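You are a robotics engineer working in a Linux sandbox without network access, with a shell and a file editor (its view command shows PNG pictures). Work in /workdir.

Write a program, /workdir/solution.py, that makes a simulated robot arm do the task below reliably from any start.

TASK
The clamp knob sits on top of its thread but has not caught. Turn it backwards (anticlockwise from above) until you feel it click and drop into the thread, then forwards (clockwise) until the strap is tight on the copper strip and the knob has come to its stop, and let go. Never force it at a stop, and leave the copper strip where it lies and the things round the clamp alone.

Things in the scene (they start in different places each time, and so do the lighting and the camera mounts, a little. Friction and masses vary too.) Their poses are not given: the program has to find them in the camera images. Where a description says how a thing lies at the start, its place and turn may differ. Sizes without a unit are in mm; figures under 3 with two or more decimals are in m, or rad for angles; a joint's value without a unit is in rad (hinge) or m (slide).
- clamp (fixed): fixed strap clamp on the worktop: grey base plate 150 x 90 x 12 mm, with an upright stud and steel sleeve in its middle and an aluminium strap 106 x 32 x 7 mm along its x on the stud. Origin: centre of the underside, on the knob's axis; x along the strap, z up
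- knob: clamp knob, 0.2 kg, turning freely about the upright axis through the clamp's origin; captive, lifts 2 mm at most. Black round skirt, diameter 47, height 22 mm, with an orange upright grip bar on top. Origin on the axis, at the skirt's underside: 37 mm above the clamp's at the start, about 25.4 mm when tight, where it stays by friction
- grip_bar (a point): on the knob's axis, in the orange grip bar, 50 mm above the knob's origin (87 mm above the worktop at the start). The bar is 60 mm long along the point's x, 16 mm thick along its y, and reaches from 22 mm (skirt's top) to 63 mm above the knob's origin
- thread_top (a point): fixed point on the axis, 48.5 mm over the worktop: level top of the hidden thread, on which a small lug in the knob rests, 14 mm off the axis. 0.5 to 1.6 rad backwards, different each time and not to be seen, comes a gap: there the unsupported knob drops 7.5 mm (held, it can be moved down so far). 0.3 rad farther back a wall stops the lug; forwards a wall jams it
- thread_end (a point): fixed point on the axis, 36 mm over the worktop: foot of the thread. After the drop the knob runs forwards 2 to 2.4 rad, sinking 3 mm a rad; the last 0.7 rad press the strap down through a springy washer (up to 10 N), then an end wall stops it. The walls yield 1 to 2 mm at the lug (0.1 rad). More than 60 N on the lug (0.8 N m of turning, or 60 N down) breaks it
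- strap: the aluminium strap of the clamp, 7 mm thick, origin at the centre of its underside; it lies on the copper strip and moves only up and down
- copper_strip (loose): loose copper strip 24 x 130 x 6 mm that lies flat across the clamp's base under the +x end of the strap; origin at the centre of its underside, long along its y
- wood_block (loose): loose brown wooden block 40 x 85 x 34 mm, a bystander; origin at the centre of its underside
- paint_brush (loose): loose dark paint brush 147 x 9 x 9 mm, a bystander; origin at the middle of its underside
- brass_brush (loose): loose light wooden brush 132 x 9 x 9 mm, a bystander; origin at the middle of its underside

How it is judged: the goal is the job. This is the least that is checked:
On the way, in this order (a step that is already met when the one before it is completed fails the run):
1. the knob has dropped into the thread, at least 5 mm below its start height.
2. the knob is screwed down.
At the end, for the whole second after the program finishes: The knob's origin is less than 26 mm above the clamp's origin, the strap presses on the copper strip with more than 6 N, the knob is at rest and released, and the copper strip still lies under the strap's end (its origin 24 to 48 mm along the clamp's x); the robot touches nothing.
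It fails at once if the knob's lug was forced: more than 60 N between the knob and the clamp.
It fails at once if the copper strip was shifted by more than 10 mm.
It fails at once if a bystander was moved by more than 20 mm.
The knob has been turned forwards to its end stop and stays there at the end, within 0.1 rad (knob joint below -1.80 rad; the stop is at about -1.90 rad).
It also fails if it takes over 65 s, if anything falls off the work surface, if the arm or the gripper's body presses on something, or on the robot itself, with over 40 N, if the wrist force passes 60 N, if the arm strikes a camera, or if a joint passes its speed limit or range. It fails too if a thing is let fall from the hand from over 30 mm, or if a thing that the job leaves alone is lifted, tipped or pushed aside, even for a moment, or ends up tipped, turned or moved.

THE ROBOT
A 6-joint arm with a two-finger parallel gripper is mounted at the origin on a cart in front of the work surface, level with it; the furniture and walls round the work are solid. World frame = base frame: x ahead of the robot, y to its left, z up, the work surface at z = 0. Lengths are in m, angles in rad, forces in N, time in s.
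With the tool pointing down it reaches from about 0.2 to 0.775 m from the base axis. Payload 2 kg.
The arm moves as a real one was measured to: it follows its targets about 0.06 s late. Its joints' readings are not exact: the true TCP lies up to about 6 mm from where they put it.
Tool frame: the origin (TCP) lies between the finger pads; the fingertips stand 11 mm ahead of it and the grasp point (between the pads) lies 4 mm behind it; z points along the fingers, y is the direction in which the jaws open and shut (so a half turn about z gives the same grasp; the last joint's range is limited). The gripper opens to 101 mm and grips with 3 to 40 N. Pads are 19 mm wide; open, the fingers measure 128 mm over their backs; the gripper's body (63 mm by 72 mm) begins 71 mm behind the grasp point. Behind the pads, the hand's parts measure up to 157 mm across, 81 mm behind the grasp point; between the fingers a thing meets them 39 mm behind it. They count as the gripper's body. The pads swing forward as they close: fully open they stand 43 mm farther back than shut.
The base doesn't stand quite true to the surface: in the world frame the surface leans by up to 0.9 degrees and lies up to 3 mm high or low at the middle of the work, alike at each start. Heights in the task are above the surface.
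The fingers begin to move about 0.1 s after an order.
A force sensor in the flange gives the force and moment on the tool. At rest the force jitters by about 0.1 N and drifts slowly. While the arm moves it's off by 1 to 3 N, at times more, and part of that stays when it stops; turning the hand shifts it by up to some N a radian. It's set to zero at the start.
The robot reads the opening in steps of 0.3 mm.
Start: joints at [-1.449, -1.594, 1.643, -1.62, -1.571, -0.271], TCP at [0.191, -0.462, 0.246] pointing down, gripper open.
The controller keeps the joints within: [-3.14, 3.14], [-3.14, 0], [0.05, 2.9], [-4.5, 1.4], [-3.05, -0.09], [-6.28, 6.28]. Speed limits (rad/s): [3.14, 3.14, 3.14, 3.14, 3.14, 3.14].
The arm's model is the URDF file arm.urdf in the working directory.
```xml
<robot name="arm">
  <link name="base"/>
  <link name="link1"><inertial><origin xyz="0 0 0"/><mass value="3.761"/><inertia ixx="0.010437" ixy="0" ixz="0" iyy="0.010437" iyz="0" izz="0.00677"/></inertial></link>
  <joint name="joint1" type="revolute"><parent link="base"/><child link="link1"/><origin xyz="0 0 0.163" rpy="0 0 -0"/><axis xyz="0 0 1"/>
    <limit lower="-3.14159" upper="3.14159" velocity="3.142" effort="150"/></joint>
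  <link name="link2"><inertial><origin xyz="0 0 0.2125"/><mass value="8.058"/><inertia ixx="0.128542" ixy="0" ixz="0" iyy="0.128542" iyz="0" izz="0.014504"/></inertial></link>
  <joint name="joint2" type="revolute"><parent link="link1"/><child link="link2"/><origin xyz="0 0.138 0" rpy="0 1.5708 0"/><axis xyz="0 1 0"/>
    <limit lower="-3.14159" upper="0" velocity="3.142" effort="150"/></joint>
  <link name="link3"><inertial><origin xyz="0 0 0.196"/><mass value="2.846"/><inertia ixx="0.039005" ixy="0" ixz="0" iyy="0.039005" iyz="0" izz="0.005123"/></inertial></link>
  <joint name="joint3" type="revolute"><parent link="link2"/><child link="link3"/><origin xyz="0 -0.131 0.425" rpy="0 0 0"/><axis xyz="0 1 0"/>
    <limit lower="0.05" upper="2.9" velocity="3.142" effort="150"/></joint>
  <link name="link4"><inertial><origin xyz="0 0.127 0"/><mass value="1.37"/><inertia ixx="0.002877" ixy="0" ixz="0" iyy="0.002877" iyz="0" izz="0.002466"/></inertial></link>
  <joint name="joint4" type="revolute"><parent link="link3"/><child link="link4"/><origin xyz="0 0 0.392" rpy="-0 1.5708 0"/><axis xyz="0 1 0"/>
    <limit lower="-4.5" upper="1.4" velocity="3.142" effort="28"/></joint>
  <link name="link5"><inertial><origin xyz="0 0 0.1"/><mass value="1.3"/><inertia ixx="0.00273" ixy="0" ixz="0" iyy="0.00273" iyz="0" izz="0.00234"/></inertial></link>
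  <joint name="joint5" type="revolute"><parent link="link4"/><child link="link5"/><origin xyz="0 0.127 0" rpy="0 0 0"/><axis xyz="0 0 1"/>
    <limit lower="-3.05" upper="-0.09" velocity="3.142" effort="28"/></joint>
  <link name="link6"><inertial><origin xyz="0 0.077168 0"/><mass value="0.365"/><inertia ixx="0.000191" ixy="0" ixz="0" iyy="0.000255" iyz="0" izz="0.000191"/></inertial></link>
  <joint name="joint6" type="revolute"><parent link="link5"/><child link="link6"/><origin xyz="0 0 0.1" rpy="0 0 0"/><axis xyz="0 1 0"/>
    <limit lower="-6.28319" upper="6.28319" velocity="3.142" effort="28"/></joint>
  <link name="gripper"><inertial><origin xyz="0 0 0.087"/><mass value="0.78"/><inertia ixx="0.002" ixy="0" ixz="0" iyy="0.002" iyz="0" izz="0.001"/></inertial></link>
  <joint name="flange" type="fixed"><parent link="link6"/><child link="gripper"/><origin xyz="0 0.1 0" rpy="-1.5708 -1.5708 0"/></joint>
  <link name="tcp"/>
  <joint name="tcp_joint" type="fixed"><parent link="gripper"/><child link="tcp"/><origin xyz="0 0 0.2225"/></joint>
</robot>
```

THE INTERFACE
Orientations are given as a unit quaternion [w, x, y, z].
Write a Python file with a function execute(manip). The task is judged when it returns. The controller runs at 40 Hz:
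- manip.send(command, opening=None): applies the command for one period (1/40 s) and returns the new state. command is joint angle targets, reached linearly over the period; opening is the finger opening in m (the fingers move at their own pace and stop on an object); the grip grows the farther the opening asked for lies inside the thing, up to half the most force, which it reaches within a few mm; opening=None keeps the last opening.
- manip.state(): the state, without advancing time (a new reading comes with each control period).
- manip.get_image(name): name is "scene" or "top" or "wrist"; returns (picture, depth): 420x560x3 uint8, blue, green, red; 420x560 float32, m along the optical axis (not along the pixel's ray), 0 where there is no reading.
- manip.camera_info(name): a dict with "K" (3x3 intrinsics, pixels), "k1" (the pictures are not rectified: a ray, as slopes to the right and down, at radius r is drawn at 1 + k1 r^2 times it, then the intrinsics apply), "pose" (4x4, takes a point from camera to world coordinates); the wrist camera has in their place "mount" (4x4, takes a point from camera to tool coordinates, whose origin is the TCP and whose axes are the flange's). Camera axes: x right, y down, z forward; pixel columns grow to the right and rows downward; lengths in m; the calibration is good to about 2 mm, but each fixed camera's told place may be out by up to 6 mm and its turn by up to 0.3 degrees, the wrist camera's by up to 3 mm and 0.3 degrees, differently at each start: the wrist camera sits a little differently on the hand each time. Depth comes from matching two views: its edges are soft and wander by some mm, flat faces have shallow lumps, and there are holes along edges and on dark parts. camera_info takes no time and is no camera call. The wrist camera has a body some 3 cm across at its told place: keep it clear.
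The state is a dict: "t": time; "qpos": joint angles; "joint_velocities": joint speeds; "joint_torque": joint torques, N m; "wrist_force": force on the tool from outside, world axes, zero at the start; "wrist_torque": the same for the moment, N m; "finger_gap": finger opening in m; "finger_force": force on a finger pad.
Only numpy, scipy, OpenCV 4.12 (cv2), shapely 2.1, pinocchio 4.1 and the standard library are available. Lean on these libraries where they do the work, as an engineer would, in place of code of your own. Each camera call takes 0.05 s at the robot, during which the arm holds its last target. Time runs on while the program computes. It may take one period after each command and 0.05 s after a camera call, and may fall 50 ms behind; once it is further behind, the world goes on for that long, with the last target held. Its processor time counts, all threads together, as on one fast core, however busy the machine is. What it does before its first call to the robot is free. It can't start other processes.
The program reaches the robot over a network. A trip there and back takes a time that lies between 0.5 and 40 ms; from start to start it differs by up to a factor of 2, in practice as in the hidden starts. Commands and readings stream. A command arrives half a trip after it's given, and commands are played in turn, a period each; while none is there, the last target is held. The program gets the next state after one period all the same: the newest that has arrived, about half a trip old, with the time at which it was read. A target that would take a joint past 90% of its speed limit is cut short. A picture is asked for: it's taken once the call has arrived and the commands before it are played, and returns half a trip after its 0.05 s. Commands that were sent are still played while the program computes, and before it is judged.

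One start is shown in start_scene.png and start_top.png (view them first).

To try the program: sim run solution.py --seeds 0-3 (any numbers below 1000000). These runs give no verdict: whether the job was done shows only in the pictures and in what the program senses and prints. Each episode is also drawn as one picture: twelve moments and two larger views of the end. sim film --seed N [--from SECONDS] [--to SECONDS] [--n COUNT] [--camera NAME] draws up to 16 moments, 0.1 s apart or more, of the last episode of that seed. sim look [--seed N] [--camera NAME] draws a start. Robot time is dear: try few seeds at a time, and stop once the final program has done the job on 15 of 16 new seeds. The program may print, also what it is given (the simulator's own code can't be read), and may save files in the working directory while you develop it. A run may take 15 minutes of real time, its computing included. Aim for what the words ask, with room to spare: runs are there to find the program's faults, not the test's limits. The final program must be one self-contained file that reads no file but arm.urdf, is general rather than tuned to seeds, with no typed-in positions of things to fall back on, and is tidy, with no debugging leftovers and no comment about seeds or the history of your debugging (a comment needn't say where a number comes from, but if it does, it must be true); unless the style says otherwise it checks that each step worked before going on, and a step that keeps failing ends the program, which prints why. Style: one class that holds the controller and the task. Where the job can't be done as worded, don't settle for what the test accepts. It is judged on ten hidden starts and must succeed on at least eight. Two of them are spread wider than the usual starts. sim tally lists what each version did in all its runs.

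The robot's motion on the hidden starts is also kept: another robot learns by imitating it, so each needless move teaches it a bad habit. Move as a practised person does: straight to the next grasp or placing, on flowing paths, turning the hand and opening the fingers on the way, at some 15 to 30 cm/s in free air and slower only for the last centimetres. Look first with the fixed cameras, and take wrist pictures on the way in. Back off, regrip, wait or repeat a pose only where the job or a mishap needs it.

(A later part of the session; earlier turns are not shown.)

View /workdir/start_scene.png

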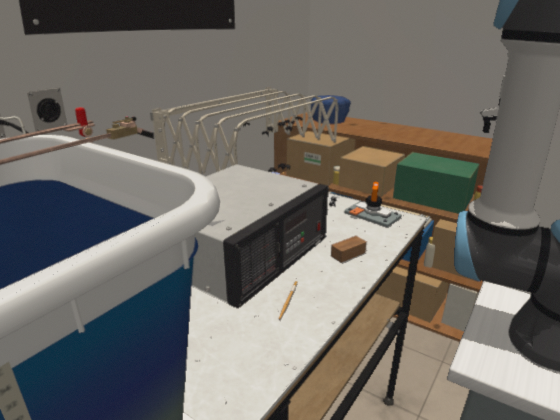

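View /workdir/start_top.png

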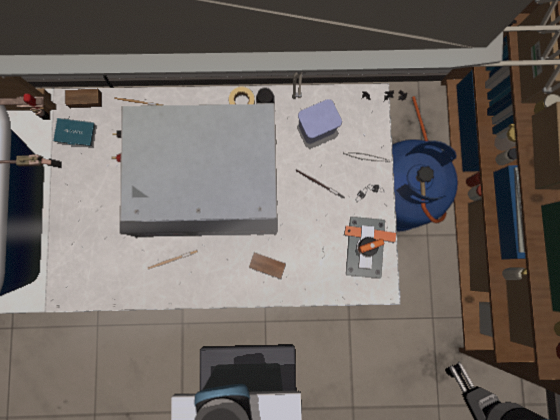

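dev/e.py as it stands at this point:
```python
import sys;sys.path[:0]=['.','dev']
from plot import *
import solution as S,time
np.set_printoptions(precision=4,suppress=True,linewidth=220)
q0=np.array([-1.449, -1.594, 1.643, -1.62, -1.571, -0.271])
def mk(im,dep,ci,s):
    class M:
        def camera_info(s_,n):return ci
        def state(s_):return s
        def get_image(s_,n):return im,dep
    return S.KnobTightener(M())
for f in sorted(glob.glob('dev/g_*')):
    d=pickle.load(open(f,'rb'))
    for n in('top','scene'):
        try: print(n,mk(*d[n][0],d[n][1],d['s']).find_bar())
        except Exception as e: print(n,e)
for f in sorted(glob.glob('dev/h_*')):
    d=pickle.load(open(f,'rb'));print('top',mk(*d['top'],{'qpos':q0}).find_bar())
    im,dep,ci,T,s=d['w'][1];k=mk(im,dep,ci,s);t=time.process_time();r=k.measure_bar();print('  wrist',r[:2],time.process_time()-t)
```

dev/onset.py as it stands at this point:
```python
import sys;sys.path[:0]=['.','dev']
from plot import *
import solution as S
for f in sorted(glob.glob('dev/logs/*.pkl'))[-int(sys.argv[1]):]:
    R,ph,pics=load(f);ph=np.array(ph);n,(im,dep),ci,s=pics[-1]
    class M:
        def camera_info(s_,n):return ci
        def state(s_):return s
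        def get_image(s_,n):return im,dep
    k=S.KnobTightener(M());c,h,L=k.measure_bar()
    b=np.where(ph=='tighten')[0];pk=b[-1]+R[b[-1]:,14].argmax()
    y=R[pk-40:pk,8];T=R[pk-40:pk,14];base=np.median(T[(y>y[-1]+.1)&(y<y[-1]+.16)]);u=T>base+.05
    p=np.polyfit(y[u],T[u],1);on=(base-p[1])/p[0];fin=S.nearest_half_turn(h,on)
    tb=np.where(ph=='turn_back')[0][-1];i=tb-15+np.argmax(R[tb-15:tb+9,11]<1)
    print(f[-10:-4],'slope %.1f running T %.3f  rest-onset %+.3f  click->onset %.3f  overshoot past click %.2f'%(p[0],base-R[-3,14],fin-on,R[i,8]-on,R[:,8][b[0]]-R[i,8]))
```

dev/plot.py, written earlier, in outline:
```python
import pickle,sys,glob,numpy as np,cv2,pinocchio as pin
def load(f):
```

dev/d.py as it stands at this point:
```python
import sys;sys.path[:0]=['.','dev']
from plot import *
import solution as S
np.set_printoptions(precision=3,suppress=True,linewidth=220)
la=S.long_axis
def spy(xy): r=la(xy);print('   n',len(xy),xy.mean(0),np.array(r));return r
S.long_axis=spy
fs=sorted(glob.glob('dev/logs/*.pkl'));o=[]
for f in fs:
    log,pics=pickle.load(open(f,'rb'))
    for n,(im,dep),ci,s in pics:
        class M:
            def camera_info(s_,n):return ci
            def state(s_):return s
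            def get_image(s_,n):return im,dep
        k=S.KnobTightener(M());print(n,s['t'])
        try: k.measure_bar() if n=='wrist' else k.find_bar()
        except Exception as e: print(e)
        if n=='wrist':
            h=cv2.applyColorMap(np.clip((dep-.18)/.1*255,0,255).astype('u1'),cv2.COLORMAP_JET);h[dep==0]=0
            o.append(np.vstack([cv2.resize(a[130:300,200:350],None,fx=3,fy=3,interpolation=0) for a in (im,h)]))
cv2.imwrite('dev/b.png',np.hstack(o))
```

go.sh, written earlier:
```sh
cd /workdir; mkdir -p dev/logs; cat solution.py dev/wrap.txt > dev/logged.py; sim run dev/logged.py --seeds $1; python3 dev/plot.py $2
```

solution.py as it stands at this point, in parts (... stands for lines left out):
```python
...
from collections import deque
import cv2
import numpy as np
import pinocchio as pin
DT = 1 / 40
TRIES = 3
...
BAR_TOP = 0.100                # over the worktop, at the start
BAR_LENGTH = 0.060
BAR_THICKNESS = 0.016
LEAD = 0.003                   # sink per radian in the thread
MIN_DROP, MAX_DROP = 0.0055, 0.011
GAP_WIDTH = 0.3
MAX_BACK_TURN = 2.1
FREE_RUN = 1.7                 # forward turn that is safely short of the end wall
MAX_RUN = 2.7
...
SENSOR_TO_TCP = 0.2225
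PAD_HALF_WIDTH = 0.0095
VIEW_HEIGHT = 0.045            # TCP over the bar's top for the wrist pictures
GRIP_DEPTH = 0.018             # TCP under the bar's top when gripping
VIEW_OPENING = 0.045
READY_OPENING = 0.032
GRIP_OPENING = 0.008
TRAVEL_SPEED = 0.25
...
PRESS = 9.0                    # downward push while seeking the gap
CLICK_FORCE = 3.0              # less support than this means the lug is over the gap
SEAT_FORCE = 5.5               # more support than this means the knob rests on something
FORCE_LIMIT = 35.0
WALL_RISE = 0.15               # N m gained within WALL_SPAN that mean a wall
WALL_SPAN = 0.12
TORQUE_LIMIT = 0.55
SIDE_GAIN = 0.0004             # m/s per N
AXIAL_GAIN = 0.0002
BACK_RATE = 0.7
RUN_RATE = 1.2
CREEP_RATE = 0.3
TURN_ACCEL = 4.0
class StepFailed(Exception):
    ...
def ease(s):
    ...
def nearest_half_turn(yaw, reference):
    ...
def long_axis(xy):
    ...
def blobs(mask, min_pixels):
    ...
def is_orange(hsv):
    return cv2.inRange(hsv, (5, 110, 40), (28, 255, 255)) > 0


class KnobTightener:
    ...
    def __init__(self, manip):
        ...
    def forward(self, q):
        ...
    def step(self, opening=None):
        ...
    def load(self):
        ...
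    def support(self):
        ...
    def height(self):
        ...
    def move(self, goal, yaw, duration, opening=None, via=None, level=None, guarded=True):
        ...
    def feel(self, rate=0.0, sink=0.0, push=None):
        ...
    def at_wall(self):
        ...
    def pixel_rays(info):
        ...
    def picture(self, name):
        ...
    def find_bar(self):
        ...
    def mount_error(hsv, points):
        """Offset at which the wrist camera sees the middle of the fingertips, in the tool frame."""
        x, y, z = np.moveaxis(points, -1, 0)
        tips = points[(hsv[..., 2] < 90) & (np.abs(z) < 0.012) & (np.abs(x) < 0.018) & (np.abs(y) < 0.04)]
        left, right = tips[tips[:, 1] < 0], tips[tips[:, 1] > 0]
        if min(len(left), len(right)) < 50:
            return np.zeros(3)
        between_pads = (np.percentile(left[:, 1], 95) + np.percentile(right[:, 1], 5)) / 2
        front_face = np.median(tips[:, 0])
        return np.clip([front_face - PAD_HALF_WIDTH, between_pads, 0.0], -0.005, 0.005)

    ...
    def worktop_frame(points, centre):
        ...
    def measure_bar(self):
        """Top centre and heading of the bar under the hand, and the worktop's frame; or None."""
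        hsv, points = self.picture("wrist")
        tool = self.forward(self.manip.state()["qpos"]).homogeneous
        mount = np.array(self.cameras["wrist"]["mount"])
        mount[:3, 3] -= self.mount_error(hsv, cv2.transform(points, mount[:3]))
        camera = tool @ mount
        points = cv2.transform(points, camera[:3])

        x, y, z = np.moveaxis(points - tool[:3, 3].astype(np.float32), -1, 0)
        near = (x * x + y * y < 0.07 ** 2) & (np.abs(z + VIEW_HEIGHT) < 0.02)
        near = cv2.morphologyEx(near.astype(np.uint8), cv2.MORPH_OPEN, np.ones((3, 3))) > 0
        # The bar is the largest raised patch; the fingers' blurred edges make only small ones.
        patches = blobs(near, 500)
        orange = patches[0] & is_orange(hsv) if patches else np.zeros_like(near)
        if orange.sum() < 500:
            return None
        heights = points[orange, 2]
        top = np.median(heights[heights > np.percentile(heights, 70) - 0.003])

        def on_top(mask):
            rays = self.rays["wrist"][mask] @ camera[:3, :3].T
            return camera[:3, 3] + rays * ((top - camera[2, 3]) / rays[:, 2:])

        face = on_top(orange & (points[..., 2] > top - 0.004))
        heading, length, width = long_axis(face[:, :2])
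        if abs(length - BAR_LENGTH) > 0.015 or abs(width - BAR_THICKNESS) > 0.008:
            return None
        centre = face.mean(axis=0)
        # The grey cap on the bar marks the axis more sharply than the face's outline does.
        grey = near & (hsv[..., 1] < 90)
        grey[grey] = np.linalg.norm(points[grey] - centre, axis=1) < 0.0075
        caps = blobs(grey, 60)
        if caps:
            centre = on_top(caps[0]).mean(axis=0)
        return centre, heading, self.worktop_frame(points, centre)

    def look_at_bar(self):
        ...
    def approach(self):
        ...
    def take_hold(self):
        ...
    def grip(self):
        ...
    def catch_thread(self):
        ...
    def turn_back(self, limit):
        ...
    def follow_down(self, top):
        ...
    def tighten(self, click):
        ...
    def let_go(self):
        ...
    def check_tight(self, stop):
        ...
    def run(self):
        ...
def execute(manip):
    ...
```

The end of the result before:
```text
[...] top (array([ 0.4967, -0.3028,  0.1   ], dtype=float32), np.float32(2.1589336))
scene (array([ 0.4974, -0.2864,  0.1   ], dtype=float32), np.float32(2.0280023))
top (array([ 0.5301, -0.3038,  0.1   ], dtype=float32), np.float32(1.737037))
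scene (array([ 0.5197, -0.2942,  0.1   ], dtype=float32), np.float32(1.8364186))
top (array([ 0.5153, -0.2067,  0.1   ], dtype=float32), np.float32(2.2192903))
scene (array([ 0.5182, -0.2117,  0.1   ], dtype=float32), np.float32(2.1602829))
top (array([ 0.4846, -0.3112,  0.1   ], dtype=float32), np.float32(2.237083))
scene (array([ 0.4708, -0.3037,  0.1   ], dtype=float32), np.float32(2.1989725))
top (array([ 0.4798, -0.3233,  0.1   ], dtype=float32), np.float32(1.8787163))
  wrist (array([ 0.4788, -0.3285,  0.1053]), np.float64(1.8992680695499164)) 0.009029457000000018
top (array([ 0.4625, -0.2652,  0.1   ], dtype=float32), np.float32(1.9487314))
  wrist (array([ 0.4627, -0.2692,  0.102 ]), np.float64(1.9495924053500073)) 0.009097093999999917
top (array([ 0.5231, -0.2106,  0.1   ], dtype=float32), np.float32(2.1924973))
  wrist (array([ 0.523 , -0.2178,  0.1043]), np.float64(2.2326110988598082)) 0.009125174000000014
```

```bash
cd /workdir; python3 - <<'E'
s=open('solution.py').read()
old=s[s.index("        # The bar is the largest raised"):s.index("        if orange.sum() < 500:")]
s=s.replace(old,"""        # Keep to one raised patch: the fingers' blurred edges also lift bits of the copper strip.
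        orange = max((patch & is_orange(hsv) for patch in blobs(near, 500)),
                     key=np.count_nonzero, default=np.zeros_like(near))
""")
open('solution.py','w').write(s)
E
python3 dev/e.py | tail -2; bash dev/go.sh 100-107 4 | grep -v -e pkl -e drawn -e printed; python3 dev/sum.py 8 | cut -d'|' -f1-3; python3 dev/onset.py 8; python3 dev/rect.py 8
```

View /workdir/dev/b.png

```text
top (array([ 0.5231, -0.2106,  0.1   ], dtype=float32), np.float32(2.1924973))
  wrist (array([ 0.523 , -0.2178,  0.1043]), np.float64(2.2326110988598082)) 0.007710389999999956
seed 100: ran (12.02 s, 0.07 s of it while the program computed)
  peaks (forces smoothed over 0.04 s; joint_speed as a share of its limit): {'wrist_N': 9.33, 'joint_speed': 0.38}
    Done: the knob is screwed down to its stop and released.
seed 101: ran (10.69 s, 0.07 s of it while the program computed)
  peaks (forces smoothed over 0.04 s; joint_speed as a share of its limit): {'wrist_N': 8.61, 'joint_speed': 0.38}
    Done: the knob is screwed down to its stop and released.
seed 102: ran (11.21 s, 0.07 s of it while the program computed)
  peaks (forces smoothed over 0.04 s; joint_speed as a share of its limit): {'wrist_N': 9.5, 'joint_speed': 0.38}
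    Done: the knob is screwed down to its stop and released.
seed 103: ran (11.3 s, 0.07 s of it while the program computed)
  peaks (forces smoothed over 0.04 s; joint_speed as a share of its limit): {'wrist_N': 9.32, 'joint_speed': 0.38}
    Done: the knob is screwed down to its stop and released.
seed 104: ran (10.47 s, 0.06 s of it while the program computed)
  peaks (forces smoothed over 0.04 s; joint_speed as a share of its limit): {'wrist_N': 10.45, 'joint_speed': 0.38}
    Done: the knob is screwed down to its stop and released.
seed 105: ran (11.41 s, 0.06 s of it while the program computed)
  peaks (forces smoothed over 0.04 s; joint_speed as a share of its limit): {'wrist_N': 11.48, 'joint_speed': 0.38}
    Done: the knob is screwed down to its stop and released.
seed 106: ran (11.9 s, 0.06 s of it while the program computed)
  peaks (forces smoothed over 0.04 s; joint_speed as a share of its limit): {'wrist_N': 9.52, 'joint_speed': 0.38}
    Done: the knob is screwed down to its stop and released.
seed 107: ran (10.45 s, 0.07 s of it while the program computed)
  peaks (forces smoothed over 0.04 s; joint_speed as a share of its limit): {'wrist_N': 10.93, 'joint_speed': 0.38}
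    Done: the knob is screwed down to its stop and released.
8 run
116157 view err [ 2.8 12.6] grip side 4 0.47s | turn side 6 Fz 10 minFz(back) 6.3 | back 1.39 drop 7.5 run 2.17 Tpk 0.33 
116254 view err [-0.7  5.6] grip side 3 0.47s | turn side 6 Fz 8 minFz(back) 5.6 | back 0.66 drop 7.5 run 2.17 Tpk 0.30 
116625 view err [ 5.8 15.6] grip side 5 0.47s | turn side 6 Fz 9 minFz(back) 6.3 | back 1.22 drop 7.5 run 2.20 Tpk 0.31 
117932 view err [-3.3 -1.5] grip side 4 0.47s | turn side 6 Fz 10 minFz(back) 6.4 | back 1.48 drop 7.5 run 2.20 Tpk 0.33 
125939 view err [ 9. -0.] grip side 4 0.45s | turn side 7 Fz 11 minFz(back) 5.6 | back 0.82 drop 7.5 run 2.19 Tpk 0.31 
127146 view err [11.2 12.6] grip side 4 0.42s | turn side 8 Fz 11 minFz(back) 6.2 | back 1.36 drop 7.5 run 2.17 Tpk 0.27 
127564 view err [-0.1 -3.1] grip side 4 0.45s | turn side 7 Fz 10 minFz(back) 6.2 | back 1.62 drop 7.5 run 2.21 Tpk 0.35 
127754 view err [ 0.6 -0.6] grip side 4 0.47s | turn side 8 Fz 11 minFz(back) 6.5 | back 0.82 drop 7.5 run 2.16 Tpk 0.26 
116157 slope -3.3 running T 0.081  rest-onset -0.008  click->onset 2.010  overshoot past click 0.09
116254 slope -3.1 running T 0.050  rest-onset -0.005  click->onset 1.997  overshoot past click 0.09
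116625 slope -3.5 running T 0.057  rest-onset -0.016  click->onset 2.030  overshoot past click 0.10
117932 slope -3.4 running T 0.075  rest-onset -0.002  click->onset 2.039  overshoot past click 0.09
125939 slope -3.3 running T 0.072  rest-onset -0.008  click->onset 2.005  overshoot past click 0.11
127146 slope -3.6 running T 0.046  rest-onset -0.018  click->onset 1.996  overshoot past click 0.11
127564 slope -3.0 running T 0.089  rest-onset +0.002  click->onset 2.016  overshoot past click 0.11
127754 slope -3.2 running T 0.032  rest-onset -0.022  click->onset 1.991  overshoot past click 0.10
116157 clamp yaw -0.222 -0.216 | knob -0.599 -> -1.313 | bar top 100.8 -> 88.7
116254 clamp yaw 0.156 0.156 | knob -0.389 -> -1.815 | bar top 100.0 -> 88.1
116625 clamp yaw 0.344 0.342 | knob -0.754 -> -1.668 | bar top 100.5 -> 88.5
117932 clamp yaw -0.474 -0.474 | knob -1.037 -> -1.679 | bar top 100.5 -> 88.6
125939 clamp yaw -0.388 -0.390 | knob -0.429 -> -1.730 | bar top 100.6 -> 88.6
127146 clamp yaw -0.004 0.000 | knob -1.018 -> -1.779 | bar top 100.4 -> 88.5
127564 clamp yaw -0.052 -0.052 | knob -1.618 -> -2.117 | bar top 100.8 -> 88.8
127754 clamp yaw 0.224 0.222 | knob -1.020 -> -2.310 | bar top 100.4 -> 88.4
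```

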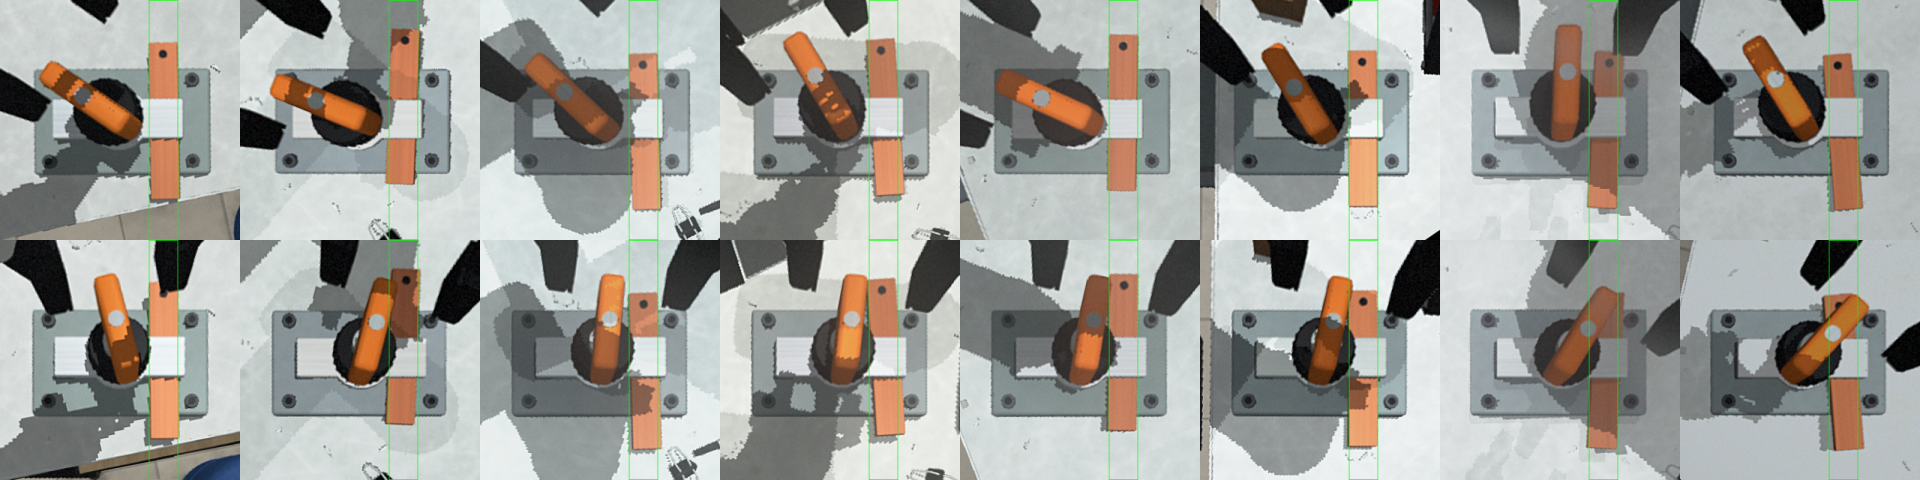

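```bash
cd /workdir; cat > dev/m.py <<'E'
import sys;sys.path[:0]=['.','dev']
from plot import *
import solution as S
np.set_printoptions(precision=1,suppress=True,linewidth=220)
for f in sorted(glob.glob('dev/logs/*.pkl')):
    log,pics=pickle.load(open(f,'rb'));o=[]
    for n,(im,dep),ci,s in pics[:2]:
        P=S.KnobTightener.pixel_rays(ci)*np.where(dep>0,dep,np.nan)[...,None].astype('f4');hsv=cv2.cvtColor(im,cv2.COLOR_BGR2HSV)
        if n=='wrist':
            P=cv2.transform(P,ci['mount'][:3]);x,y,z=np.moveaxis(P,-1,0)
            t=(abs(z)<.012)&(abs(x)<.018)&(abs(y)<.04);b=(x*x+y*y<.05**2)&(abs(z-.042)<.008)
            o+=['finger V',np.percentile(hsv[t&(y<0)][:,2],[50,90]),np.percentile(hsv[t&(y>0)][:,2],[50,90]),'bar S',np.percentile(hsv[b][:,1],[5,25,50]),'V',np.percentile(hsv[b][:,2],[10]),'mount',S.KnobTightener.mount_error(hsv,P)[:2]*1e3]
        elif n=='top':
            P=cv2.transform(P,ci['pose'][:3]);c=log[-1][2];b=(np.hypot(P[...,0]-c[0],P[...,1]-c[1])<.05)&(P[...,2]>.085)
            o+=['top HS',np.percentile(hsv[b][:,:2],[25,50],axis=0).T.ravel()]
    print(f[-10:-4],*o)
E
python3 dev/m.py
```

```text
802787 top HS [ 10.  10. 182. 185.] finger V [13. 22.] [14.  38.9] bar S [ 21. 194. 200.] V [113.] mount [-1.8 -0.1]
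804108 top HS [15. 17. 25. 25.] finger V [21. 29.] [47. 54.] bar S [  9. 182. 187.] V [180.] mount [-1.2 -3. ]
988084 top HS [ 10.  10. 182. 185.] finger V [13. 22.] [14.  38.9] bar S [ 21. 194. 200.] V [113.] mount [-1.8 -0.1]
989474 top HS [ 10.   10.  185.2 188. ] finger V [10. 22.] [ 9.5 21.7] bar S [  8. 185. 193.] V [164.] mount [-2.4 -0.5]
989524 top HS [15. 17. 25. 25.] finger V [21. 29.] [47. 54.] bar S [  9. 182. 187.] V [180.] mount [-1.2 -3. ]
053571
062732 finger V [42. 47.] [35. 44.] bar S [ 15.  167.8 177. ] V [111.] mount [ 0.  -1.1]
116157 top HS [ 10.  10. 152. 164.] finger V [13. 23.] [15.  24.7] bar S [ 18. 193. 199.] V [93.] mount [ 0.  -1.5]
116254 top HS [10. 13. 18. 29.] finger V [11.  22.4] [11. 24.] bar S [ 20. 198. 202.] V [101.] mount [-1. -1.]
116625 top HS [ 11.  14. 167. 172.] finger V [57. 63.] [42. 48.] bar S [ 15. 150. 160.] V [101.] mount [-1.7  0.4]
117932 top HS [15. 17. 10. 28.] finger V [54. 59.] [49. 55.] bar S [  8. 149. 168.] V [107.] mount [-2.2 -1.2]
125939 top HS [ 10.   10.  164.8 180. ] finger V [51. 58.] [47.  55.4] bar S [ 13. 165. 182.] V [126.] mount [-1.6 -1.7]
127146 top HS [ 11.   13.  156.5 167. ] finger V [ 9. 22.] [11. 24.] bar S [ 21. 194. 202.] V [90.] mount [0.4 1.4]
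127564 top HS [10. 15.  9. 10.] finger V [65. 73.] [82. 89.] bar S [ 13. 127. 153.] V [130.] mount [-0. -1.]
127754 top HS [ 11.  14. 173. 178.] finger V [ 8. 19.] [ 8.  24.3] bar S [ 24. 197. 203.] V [119.] mount [-0.1 -0.5]
```

```bash
cd /workdir; python3 - <<'E'
s=open('solution.py').read()
s=s.replace("(5, 110, 40)","(4, 70, 40)").replace("hsv[..., 1] < 90","hsv[..., 1] < 65")
old=s[s.index("        tips = points[(hsv"):s.index("        between_pads")]
s=s.replace(old,"""        box = (np.abs(z) < 0.012) & (np.abs(x) < 0.018) & (np.abs(y) < 0.04)
        tips = []
        for side in (box & (y < 0), box & (y > 0)):
            if side.sum() < 50:
                return np.zeros(3)
            brightness = hsv[side][:, 2]
            tips.append(points[side][brightness < np.median(brightness) + 40])
        left, right = tips
""").replace("np.median(tips[:, 0])","np.median(np.r_[left[:, 0], right[:, 0]])")
open('solution.py','w').write(s)
E
python3 dev/m.py | sed 's/top.*mount//'; python3 dev/d.py | grep -A1 -e top -e wrist -e show| grep -v '^--' | paste - - ; python3 dev/e.py
```

```text
802787  [-1.8 -0.1]
804108  [-1.2 -3. ]
988084  [-1.8 -0.1]
989474  [-2.4 -0.5]
989524  [-1.2 -3. ]
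053571
062732 finger V [42. 47.] [35. 44.] bar S [ 15.  167.8 177. ] V [111.] mount [ 0.  -1.1]
116157  [ 0.  -1.5]
116254  [-1.  -0.9]
116625  [-1.7  0.4]
117932  [-2.2 -1.2]
125939  [-1.6 -1.7]
127146  [0.5 1.4]
127564  [-0. -1.]
127754  [-0.  -0.4]
top 0.125	   n 203 [ 0.485 -0.311] [2.207 0.059 0.02 ]
wrist 2.1	   n 1423 [ 0.484 -0.321] [2.217 0.056 0.013]
wrist 10.325	   n 1385 [ 0.478 -0.321] [0.792 0.056 0.013]
top 0.125	   n 154 [ 0.514 -0.208] [2.206 0.057 0.017]
wrist 2.4167	   n 1502 [ 0.52  -0.224] [2.216 0.055 0.014]
wrist 11.975	   n 1444 [ 0.518 -0.224] [1.73  0.056 0.014]
top 0.125	   n 203 [ 0.485 -0.311] [2.207 0.059 0.02 ]
wrist 2.1	   n 1423 [ 0.484 -0.321] [2.217 0.056 0.013]
wrist 9.075	   n 1356 [ 0.478 -0.321] [0.791 0.056 0.014]
top 0.1333	   n 174 [ 0.53  -0.306] [1.71  0.059 0.019]
wrist 2.2583	   n 1413 [ 0.525 -0.315] [1.673 0.056 0.014]
wrist 9.6917	   n 1385 [ 0.521 -0.313] [-2.595  0.055  0.014]
top 0.125	   n 154 [ 0.514 -0.208] [2.206 0.057 0.017]
wrist 2.4167	   n 1502 [ 0.52  -0.224] [2.216 0.055 0.014]
wrist 10.925	   n 1398 [ 0.518 -0.224] [1.735 0.056 0.014]
wrist 2.4083	   n 1564 [ 0.545 -0.266] [2.264 0.056 0.014]
wrist 10.7667	   n 1360 [ 0.541 -0.267] [1.251 0.055 0.014]
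wrist 10.85	   n 1356 [ 0.542 -0.267] [1.257 0.056 0.014]
wrist 10.925	   n 1360 [ 0.542 -0.267] [1.254 0.055 0.014]
top 0.1333	   n 185 [ 0.506 -0.334] [2.326 0.055 0.02 ]
wrist 2.1417	   n 1351 [ 0.502 -0.347] [2.321 0.056 0.013]
wrist 9.9	   n 1411 [ 0.499 -0.348] [1.613 0.055 0.014]
top 0.1333	   n 153 [ 0.604 -0.229] [2.908 0.057 0.019]
wrist 2.6583	   n 1359 [ 0.605 -0.235] [2.908 0.055 0.014]
wrist 9.3833	   n 1357 [ 0.601 -0.238] [1.482 0.056 0.014]
top 0.1417	   n 170 [ 0.539 -0.258] [2.726 0.057 0.019]
wrist 2.4	   n 1431 [ 0.541 -0.276] [2.732 0.056 0.014]
wrist 9.9833	   n 1384 [ 0.539 -0.278] [1.815 0.056 0.014]
top 0.1417	   n 162 [ 0.607 -0.211] [1.733 0.057 0.019]
wrist 2.7167	   n 1346 [ 0.609 -0.212] [1.631 0.055 0.014]
wrist 10.7167	   n 1374 [ 0.605 -0.211] [0.988 0.055 0.014]
top 0.125	   n 159 [ 0.471 -0.26 ] [2.346 0.053 0.017]
wrist 2.1583	   n 1450 [ 0.48  -0.269] [2.325 0.056 0.013]
wrist 9.15	   n 1385 [ 0.474 -0.269] [1.022 0.056 0.014]
top 0.125	   n 148 [ 0.458 -0.136] [2.173 0.053 0.017]
wrist 2.45	   n 1521 [ 0.456 -0.155] [2.119 0.056 0.014]
wrist 10.1	   n 1382 [ 0.453 -0.155] [1.362 0.056 0.014]
top 0.125	   n 182 [ 0.527 -0.228] [1.502 0.055 0.02 ]
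wrist 2.4	   n 1388 [ 0.53  -0.232] [1.475 0.056 0.014]
wrist 10.5833	   n 1403 [ 0.528 -0.23 ] [0.974 0.056 0.014]
top 0.1417	   n 134 [ 0.471 -0.249] [2.423 0.053 0.016]
wrist 2.2167	   n 1388 [ 0.474 -0.252] [2.346 0.056 0.013]
wrist 9.1333	   n 1369 [ 0.469 -0.252] [1.054 0.056 0.014]
top (array([ 0.4966, -0.303 ,  0.1   ], dtype=float32), np.float32(2.156551))
scene (array([ 0.4974, -0.2864,  0.1   ], dtype=float32), np.float32(2.0280023))
top (array([ 0.5301, -0.3036,  0.1   ], dtype=float32), np.float32(1.7404929))
scene (array([ 0.52  , -0.2949,  0.1   ], dtype=float32), np.float32(1.857055))
top (array([ 0.5153, -0.2069,  0.1   ], dtype=float32), np.float32(2.2148488))
scene (array([ 0.5183, -0.2123,  0.1   ], dtype=float32), np.float32(2.153745))
top (array([ 0.4847, -0.3113,  0.1   ], dtype=float32), np.float32(2.2323575))
scene (array([ 0.471 , -0.3042,  0.1   ], dtype=float32), np.float32(2.1760368))
top (array([ 0.4796, -0.3229,  0.1   ], dtype=float32), np.float32(1.8657099))
  wrist (array([ 0.4788, -0.3282,  0.1053]), np.float64(1.8992978030540806)) 0.01059479200000002
top (array([ 0.4624, -0.2655,  0.1   ], dtype=float32), np.float32(1.9442384))
  wrist (array([ 0.4627, -0.2692,  0.102 ]), np.float64(1.9495407517728687)) 0.011285471999999963
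top (array([ 0.523 , -0.2107,  0.1   ], dtype=float32), np.float32(2.188684))
  wrist (array([ 0.5228, -0.2177,  0.1043]), np.float64(2.2326078789957515)) 0.009944785000000067
```

```bash
cd /workdir; sim run solution.py --seeds 2000-2007 | grep -v printed
```

```text
seed 2000: ran (11.81 s, 0.07 s of it while the program computed)
  peaks (forces smoothed over 0.04 s; joint_speed as a share of its limit): {'wrist_N': 11.18, 'joint_speed': 0.38}
    Done: the knob is screwed down to its stop and released.
seed 2001: ran (11.31 s, 0.07 s of it while the program computed)
  peaks (forces smoothed over 0.04 s; joint_speed as a share of its limit): {'wrist_N': 9.57, 'joint_speed': 0.38}
    Done: the knob is screwed down to its stop and released.
seed 2002: ran (11.74 s, 0.06 s of it while the program computed)
  peaks (forces smoothed over 0.04 s; joint_speed as a share of its limit): {'wrist_N': 10.31, 'joint_speed': 0.38}
    Done: the knob is screwed down to its stop and released.
seed 2003: ran (11.03 s, 0.06 s of it while the program computed)
  peaks (forces smoothed over 0.04 s; joint_speed as a share of its limit): {'wrist_N': 9.67, 'joint_speed': 0.38}
    Done: the knob is screwed down to its stop and released.
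seed 2004: ran (11.21 s, 0.06 s of it while the program computed)
  peaks (forces smoothed over 0.04 s; joint_speed as a share of its limit): {'wrist_N': 10.88, 'joint_speed': 0.38}
    Done: the knob is screwed down to its stop and released.
seed 2005: ran (11.19 s, 0.06 s of it while the program computed)
  peaks (forces smoothed over 0.04 s; joint_speed as a share of its limit): {'wrist_N': 10.63, 'joint_speed': 0.38}
    Done: the knob is screwed down to its stop and released.
seed 2006: ran (10.93 s, 0.06 s of it while the program computed)
  peaks (forces smoothed over 0.04 s; joint_speed as a share of its limit): {'wrist_N': 9.54, 'joint_speed': 0.38}
    Done: the knob is screwed down to its stop and released.
seed 2007: ran (11.26 s, 0.06 s of it while the program computed)
  peaks (forces smoothed over 0.04 s; joint_speed as a share of its limit): {'wrist_N': 11.02, 'joint_speed': 0.38}
    Done: the knob is screwed down to its stop and released.
seed 2000 drawn, picture: /workdir/pics/film_30_2000.png
seed 2001 drawn, picture: /workdir/pics/film_30_2001.png
seed 2002 drawn, picture: /workdir/pics/film_30_2002.png
seed 2003 drawn, picture: /workdir/pics/film_30_2003.png
seed 2004 drawn, picture: /workdir/pics/film_30_2004.png
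seed 2005 drawn, picture: /workdir/pics/film_30_2005.png
seed 2006 drawn, picture: /workdir/pics/film_30_2006.png
seed 2007 drawn, picture: /workdir/pics/film_30_2007.png
8 run
```

```bash
cd /workdir; sim run solution.py --seeds 2008-2015 | grep -v -e printed -e drawn; sim tally solution.py; python3 -c "
import cv2,glob,numpy as np
I=[cv2.resize(cv2.imread(f)[675:],(560,210),interpolation=3) for f in sorted(glob.glob('pics/film_*_20??.png'),key=lambda f:f[-8:])]
cv2.imwrite('dev/b.png',np.vstack([np.hstack(I[i:i+4]) for i in range(0,16,4)]))"; sed -n 205,290p solution.py
```

View /workdir/dev/b.png

```text
seed 2008: ran (11.44 s, 0.06 s of it while the program computed)
  peaks (forces smoothed over 0.04 s; joint_speed as a share of its limit): {'wrist_N': 8.99, 'joint_speed': 0.42}
    Done: the knob is screwed down to its stop and released.
seed 2009: ran (11.88 s, 0.06 s of it while the program computed)
  peaks (forces smoothed over 0.04 s; joint_speed as a share of its limit): {'wrist_N': 9.42, 'joint_speed': 0.38}
    Done: the knob is screwed down to its stop and released.
seed 2010: ran (11.74 s, 0.06 s of it while the program computed)
  peaks (forces smoothed over 0.04 s; joint_speed as a share of its limit): {'wrist_N': 11.17, 'joint_speed': 0.38}
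    Done: the knob is screwed down to its stop and released.
seed 2011: ran (10.92 s, 0.06 s of it while the program computed)
  peaks (forces smoothed over 0.04 s; joint_speed as a share of its limit): {'wrist_N': 10.54, 'joint_speed': 0.43}
    Done: the knob is screwed down to its stop and released.
seed 2012: ran (10.92 s, 0.06 s of it while the program computed)
  peaks (forces smoothed over 0.04 s; joint_speed as a share of its limit): {'wrist_N': 9.84, 'joint_speed': 0.38}
    Done: the knob is screwed down to its stop and released.
seed 2013: ran (10.92 s, 0.06 s of it while the program computed)
  peaks (forces smoothed over 0.04 s; joint_speed as a share of its limit): {'wrist_N': 10.9, 'joint_speed': 0.38}
    Done: the knob is screwed down to its stop and released.
seed 2014: ran (10.69 s, 0.06 s of it while the program computed)
  peaks (forces smoothed over 0.04 s; joint_speed as a share of its limit): {'wrist_N': 9.81, 'joint_speed': 0.38}
    Done: the knob is screwed down to its stop and released.
seed 2015: ran (10.64 s, 0.06 s of it while the program computed)
  peaks (forces smoothed over 0.04 s; joint_speed as a share of its limit): {'wrist_N': 10.19, 'joint_speed': 0.38}
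    Done: the knob is screwed down to its stop and released.
8 run
version 1, dev/grab.py: 4 runs, on seeds 0-3; peak wrist force 0 N, highest fall 0 mm, largest shift of a thing to be left alone 0 mm
version 2, dev/grab2.py: 3 runs, on seeds 5-7; peak wrist force 1 N, highest fall 0 mm, largest shift of a thing to be left alone 0 mm
version 3, dev/logged.py: 2 runs, on seeds 0-1; peak wrist force 27 N, highest fall 0 mm, largest shift of a thing to be left alone 0 mm
version 4, dev/logged.py: 3 runs, on seeds 0-2; peak wrist force 10 N, highest fall 0 mm, largest shift of a thing to be left alone 0 mm
version 5, dev/fault.py: 2 runs, on seeds 3-4; peak wrist force 9 N, highest fall 0 mm, largest shift of a thing to be left alone 0 mm
version 6, dev/logged.py: 8 runs, on seeds 100-107; peak wrist force 12 N, highest fall 0 mm, largest shift of a thing to be left alone 0 mm
version 7, solution.py as it stands: 16 runs, on seeds 2000-2015; peak wrist force 11 N, highest fall 0 mm, largest shift of a thing to be left alone 0 mm
            hsv, points = self.picture(name)
            points = cv2.transform(points, np.array(self.cameras[name]["pose"])[:3])
            x, y, z = np.moveaxis(points, -1, 0)
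            mask = (is_orange(hsv) & (z > BAR_TOP - 0.03) & (z < BAR_TOP + 0.02)
                    & (x > 0.2) & (x * x + y * y < 0.8 ** 2))
            found = []
            for blob in blobs(cv2.dilate(mask.astype(np.uint8), np.ones((3, 3))), 60):
                bar = points[blob & mask]
                heading, length, width = long_axis(bar[:, :2])
                if len(bar) > 25 and abs(length - BAR_LENGTH) < 0.03 and width < 0.04:
                    vividness = hsv[blob & mask][:, 1:].prod(axis=1, dtype=float).sum()
                    found.append((vividness, np.r_[bar[:, :2].mean(axis=0), BAR_TOP], heading))
            if found:
                return max(found, key=lambda candidate: candidate[0])[1:]
        raise StepFailed("the fixed cameras do not show the knob's grip bar")

    @staticmethod
    def mount_error(hsv, points):
        """Offset at which the wrist camera sees the middle of the fingertips, in the tool frame."""
        x, y, z = np.moveaxis(points, -1, 0)
        box = (np.abs(z) < 0.012) & (np.abs(x) < 0.018) & (np.abs(y) < 0.04)
        tips = []
        for side in (box & (y < 0), box & (y > 0)):
            if side.sum() < 50:
                return np.zeros(3)
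            brightness = hsv[side][:, 2]
            tips.append(points[side][brightness < np.median(brightness) + 40])
        left, right = tips
        between_pads = (np.percentile(left[:, 1], 95) + np.percentile(right[:, 1], 5)) / 2
        front_face = np.median(np.r_[left[:, 0], right[:, 0]])
        return np.clip([front_face - PAD_HALF_WIDTH, between_pads, 0.0], -0.005, 0.005)

    @staticmethod
    def worktop_frame(points, centre):
        """Rotation that takes the world's z to the worktop's normal, fitted round the bar's top centre."""
        points = points[::6, ::6].reshape(-1, 3) - centre
        points = points[(np.abs(points[:, 2] + BAR_TOP) < 0.015) & (np.hypot(*points[:, :2].T) < 0.22)]
        if len(points) < 200:
            return np.eye(3)
        design = np.c_[points[:, :2], np.ones(len(points))]
        keep = np.abs(points[:, 2] - np.median(points[:, 2])) < 0.004
        for _ in range(3):
            plane = np.linalg.lstsq(design[keep], points[keep, 2], rcond=None)[0]
            keep = np.abs(design @ plane - points[:, 2]) < 0.002
        return pin.exp3(np.array([plane[1], -plane[0], 0.0]))

    def measure_bar(self):
        """Top centre and heading of the bar under the hand, and the worktop's frame; or None."""
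        hsv, points = self.picture("wrist")
        tool = self.forward(self.manip.state()["qpos"]).homogeneous
        mount = np.array(self.cameras["wrist"]["mount"])
        mount[:3, 3] -= self.mount_error(hsv, cv2.transform(points, mount[:3]))
        camera = tool @ mount
        points = cv2.transform(points, camera[:3])

        x, y, z = np.moveaxis(points - tool[:3, 3].astype(np.float32), -1, 0)
        near = (x * x + y * y < 0.07 ** 2) & (np.abs(z + VIEW_HEIGHT) < 0.02)
        near = cv2.morphologyEx(near.astype(np.uint8), cv2.MORPH_OPEN, np.ones((3, 3))) > 0
        # Keep to one raised patch: the fingers' blurred edges also lift bits of the copper strip.
        orange = max((patch & is_orange(hsv) for patch in blobs(near, 500)),
                     key=np.count_nonzero, default=np.zeros_like(near))
        if orange.sum() < 500:
            return None
        heights = points[orange, 2]
        top = np.median(heights[heights > np.percentile(heights, 70) - 0.003])

        def on_top(mask):
            rays = self.rays["wrist"][mask] @ camera[:3, :3].T
            return camera[:3, 3] + rays * ((top - camera[2, 3]) / rays[:, 2:])

        face = on_top(orange & (points[..., 2] > top - 0.004))
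        heading, length, width = long_axis(face[:, :2])
        if abs(length - BAR_LENGTH) > 0.015 or abs(width - BAR_THICKNESS) > 0.008:
            return None
        centre = face.mean(axis=0)
        # The grey cap on the bar marks the axis more sharply than the face's outline does.
        grey = near & (hsv[..., 1] < 65)
        grey[grey] = np.linalg.norm(points[grey] - centre, axis=1) < 0.0075
        caps = blobs(grey, 60)
        if caps:
            centre = on_top(caps[0]).mean(axis=0)
        return centre, heading, self.worktop_frame(points, centre)

    def look_at_bar(self):
        for _ in range(TRIES):
            seen = self.measure_bar()
```

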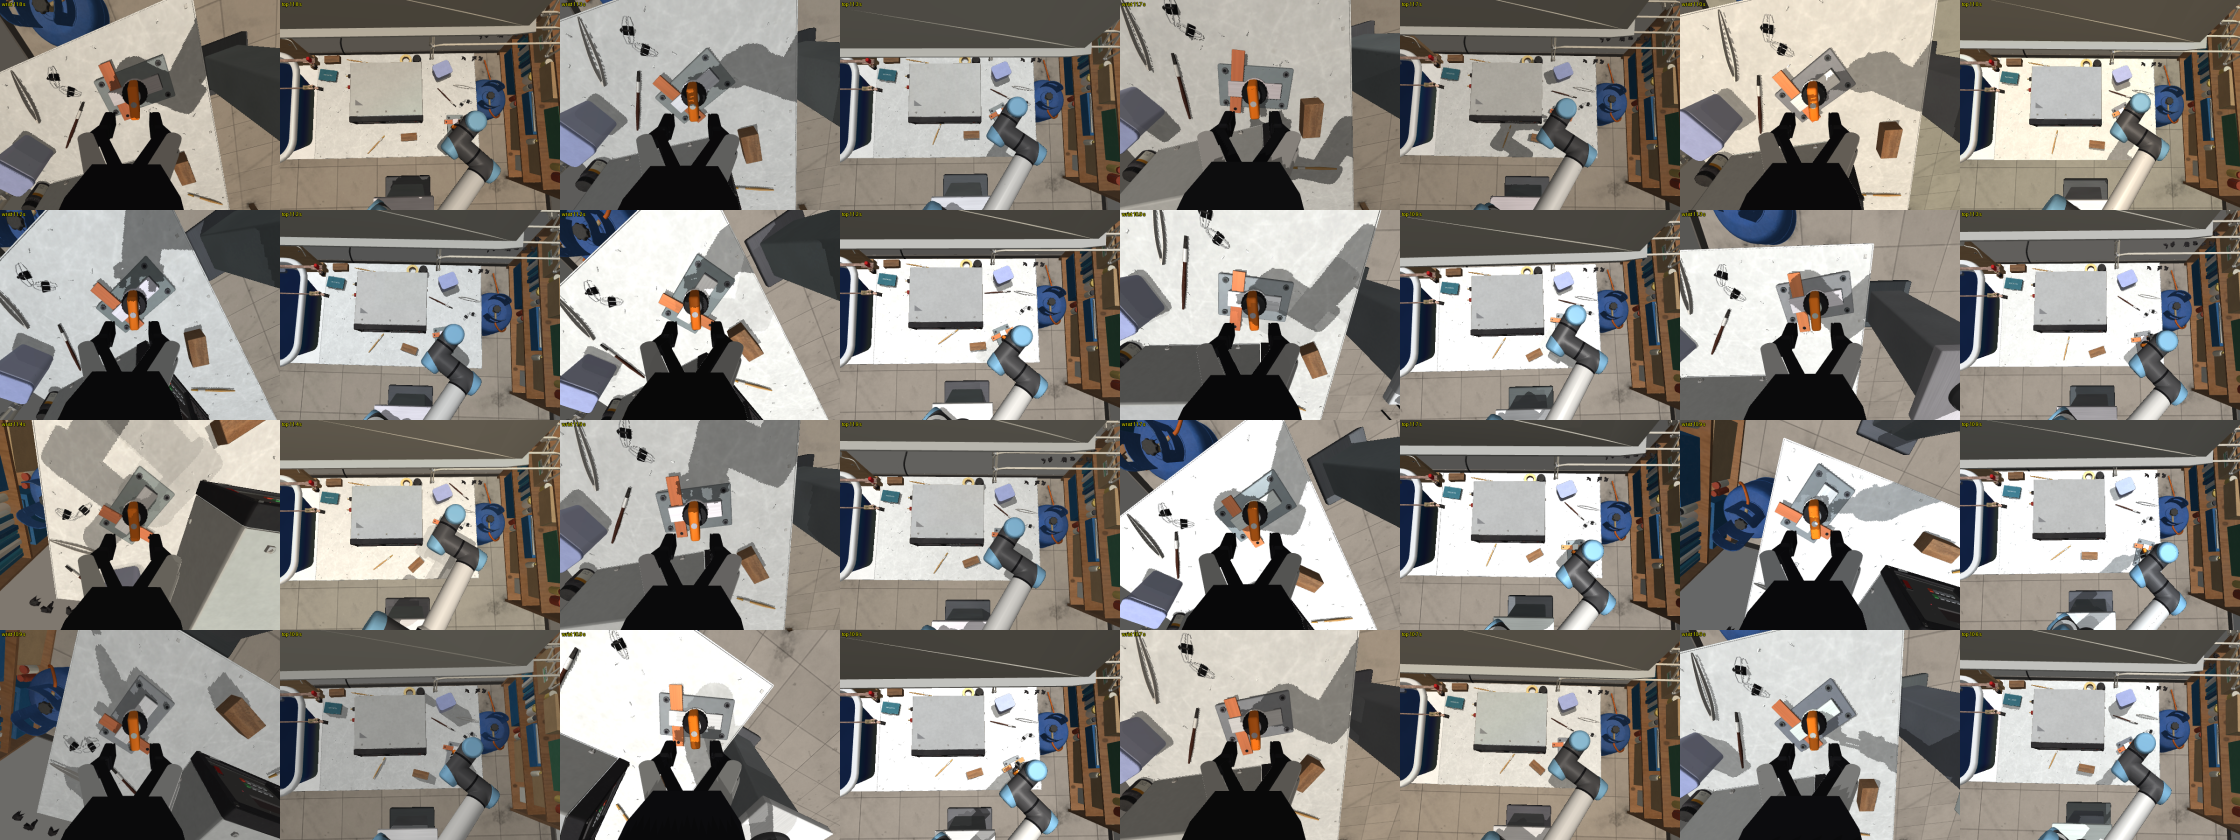

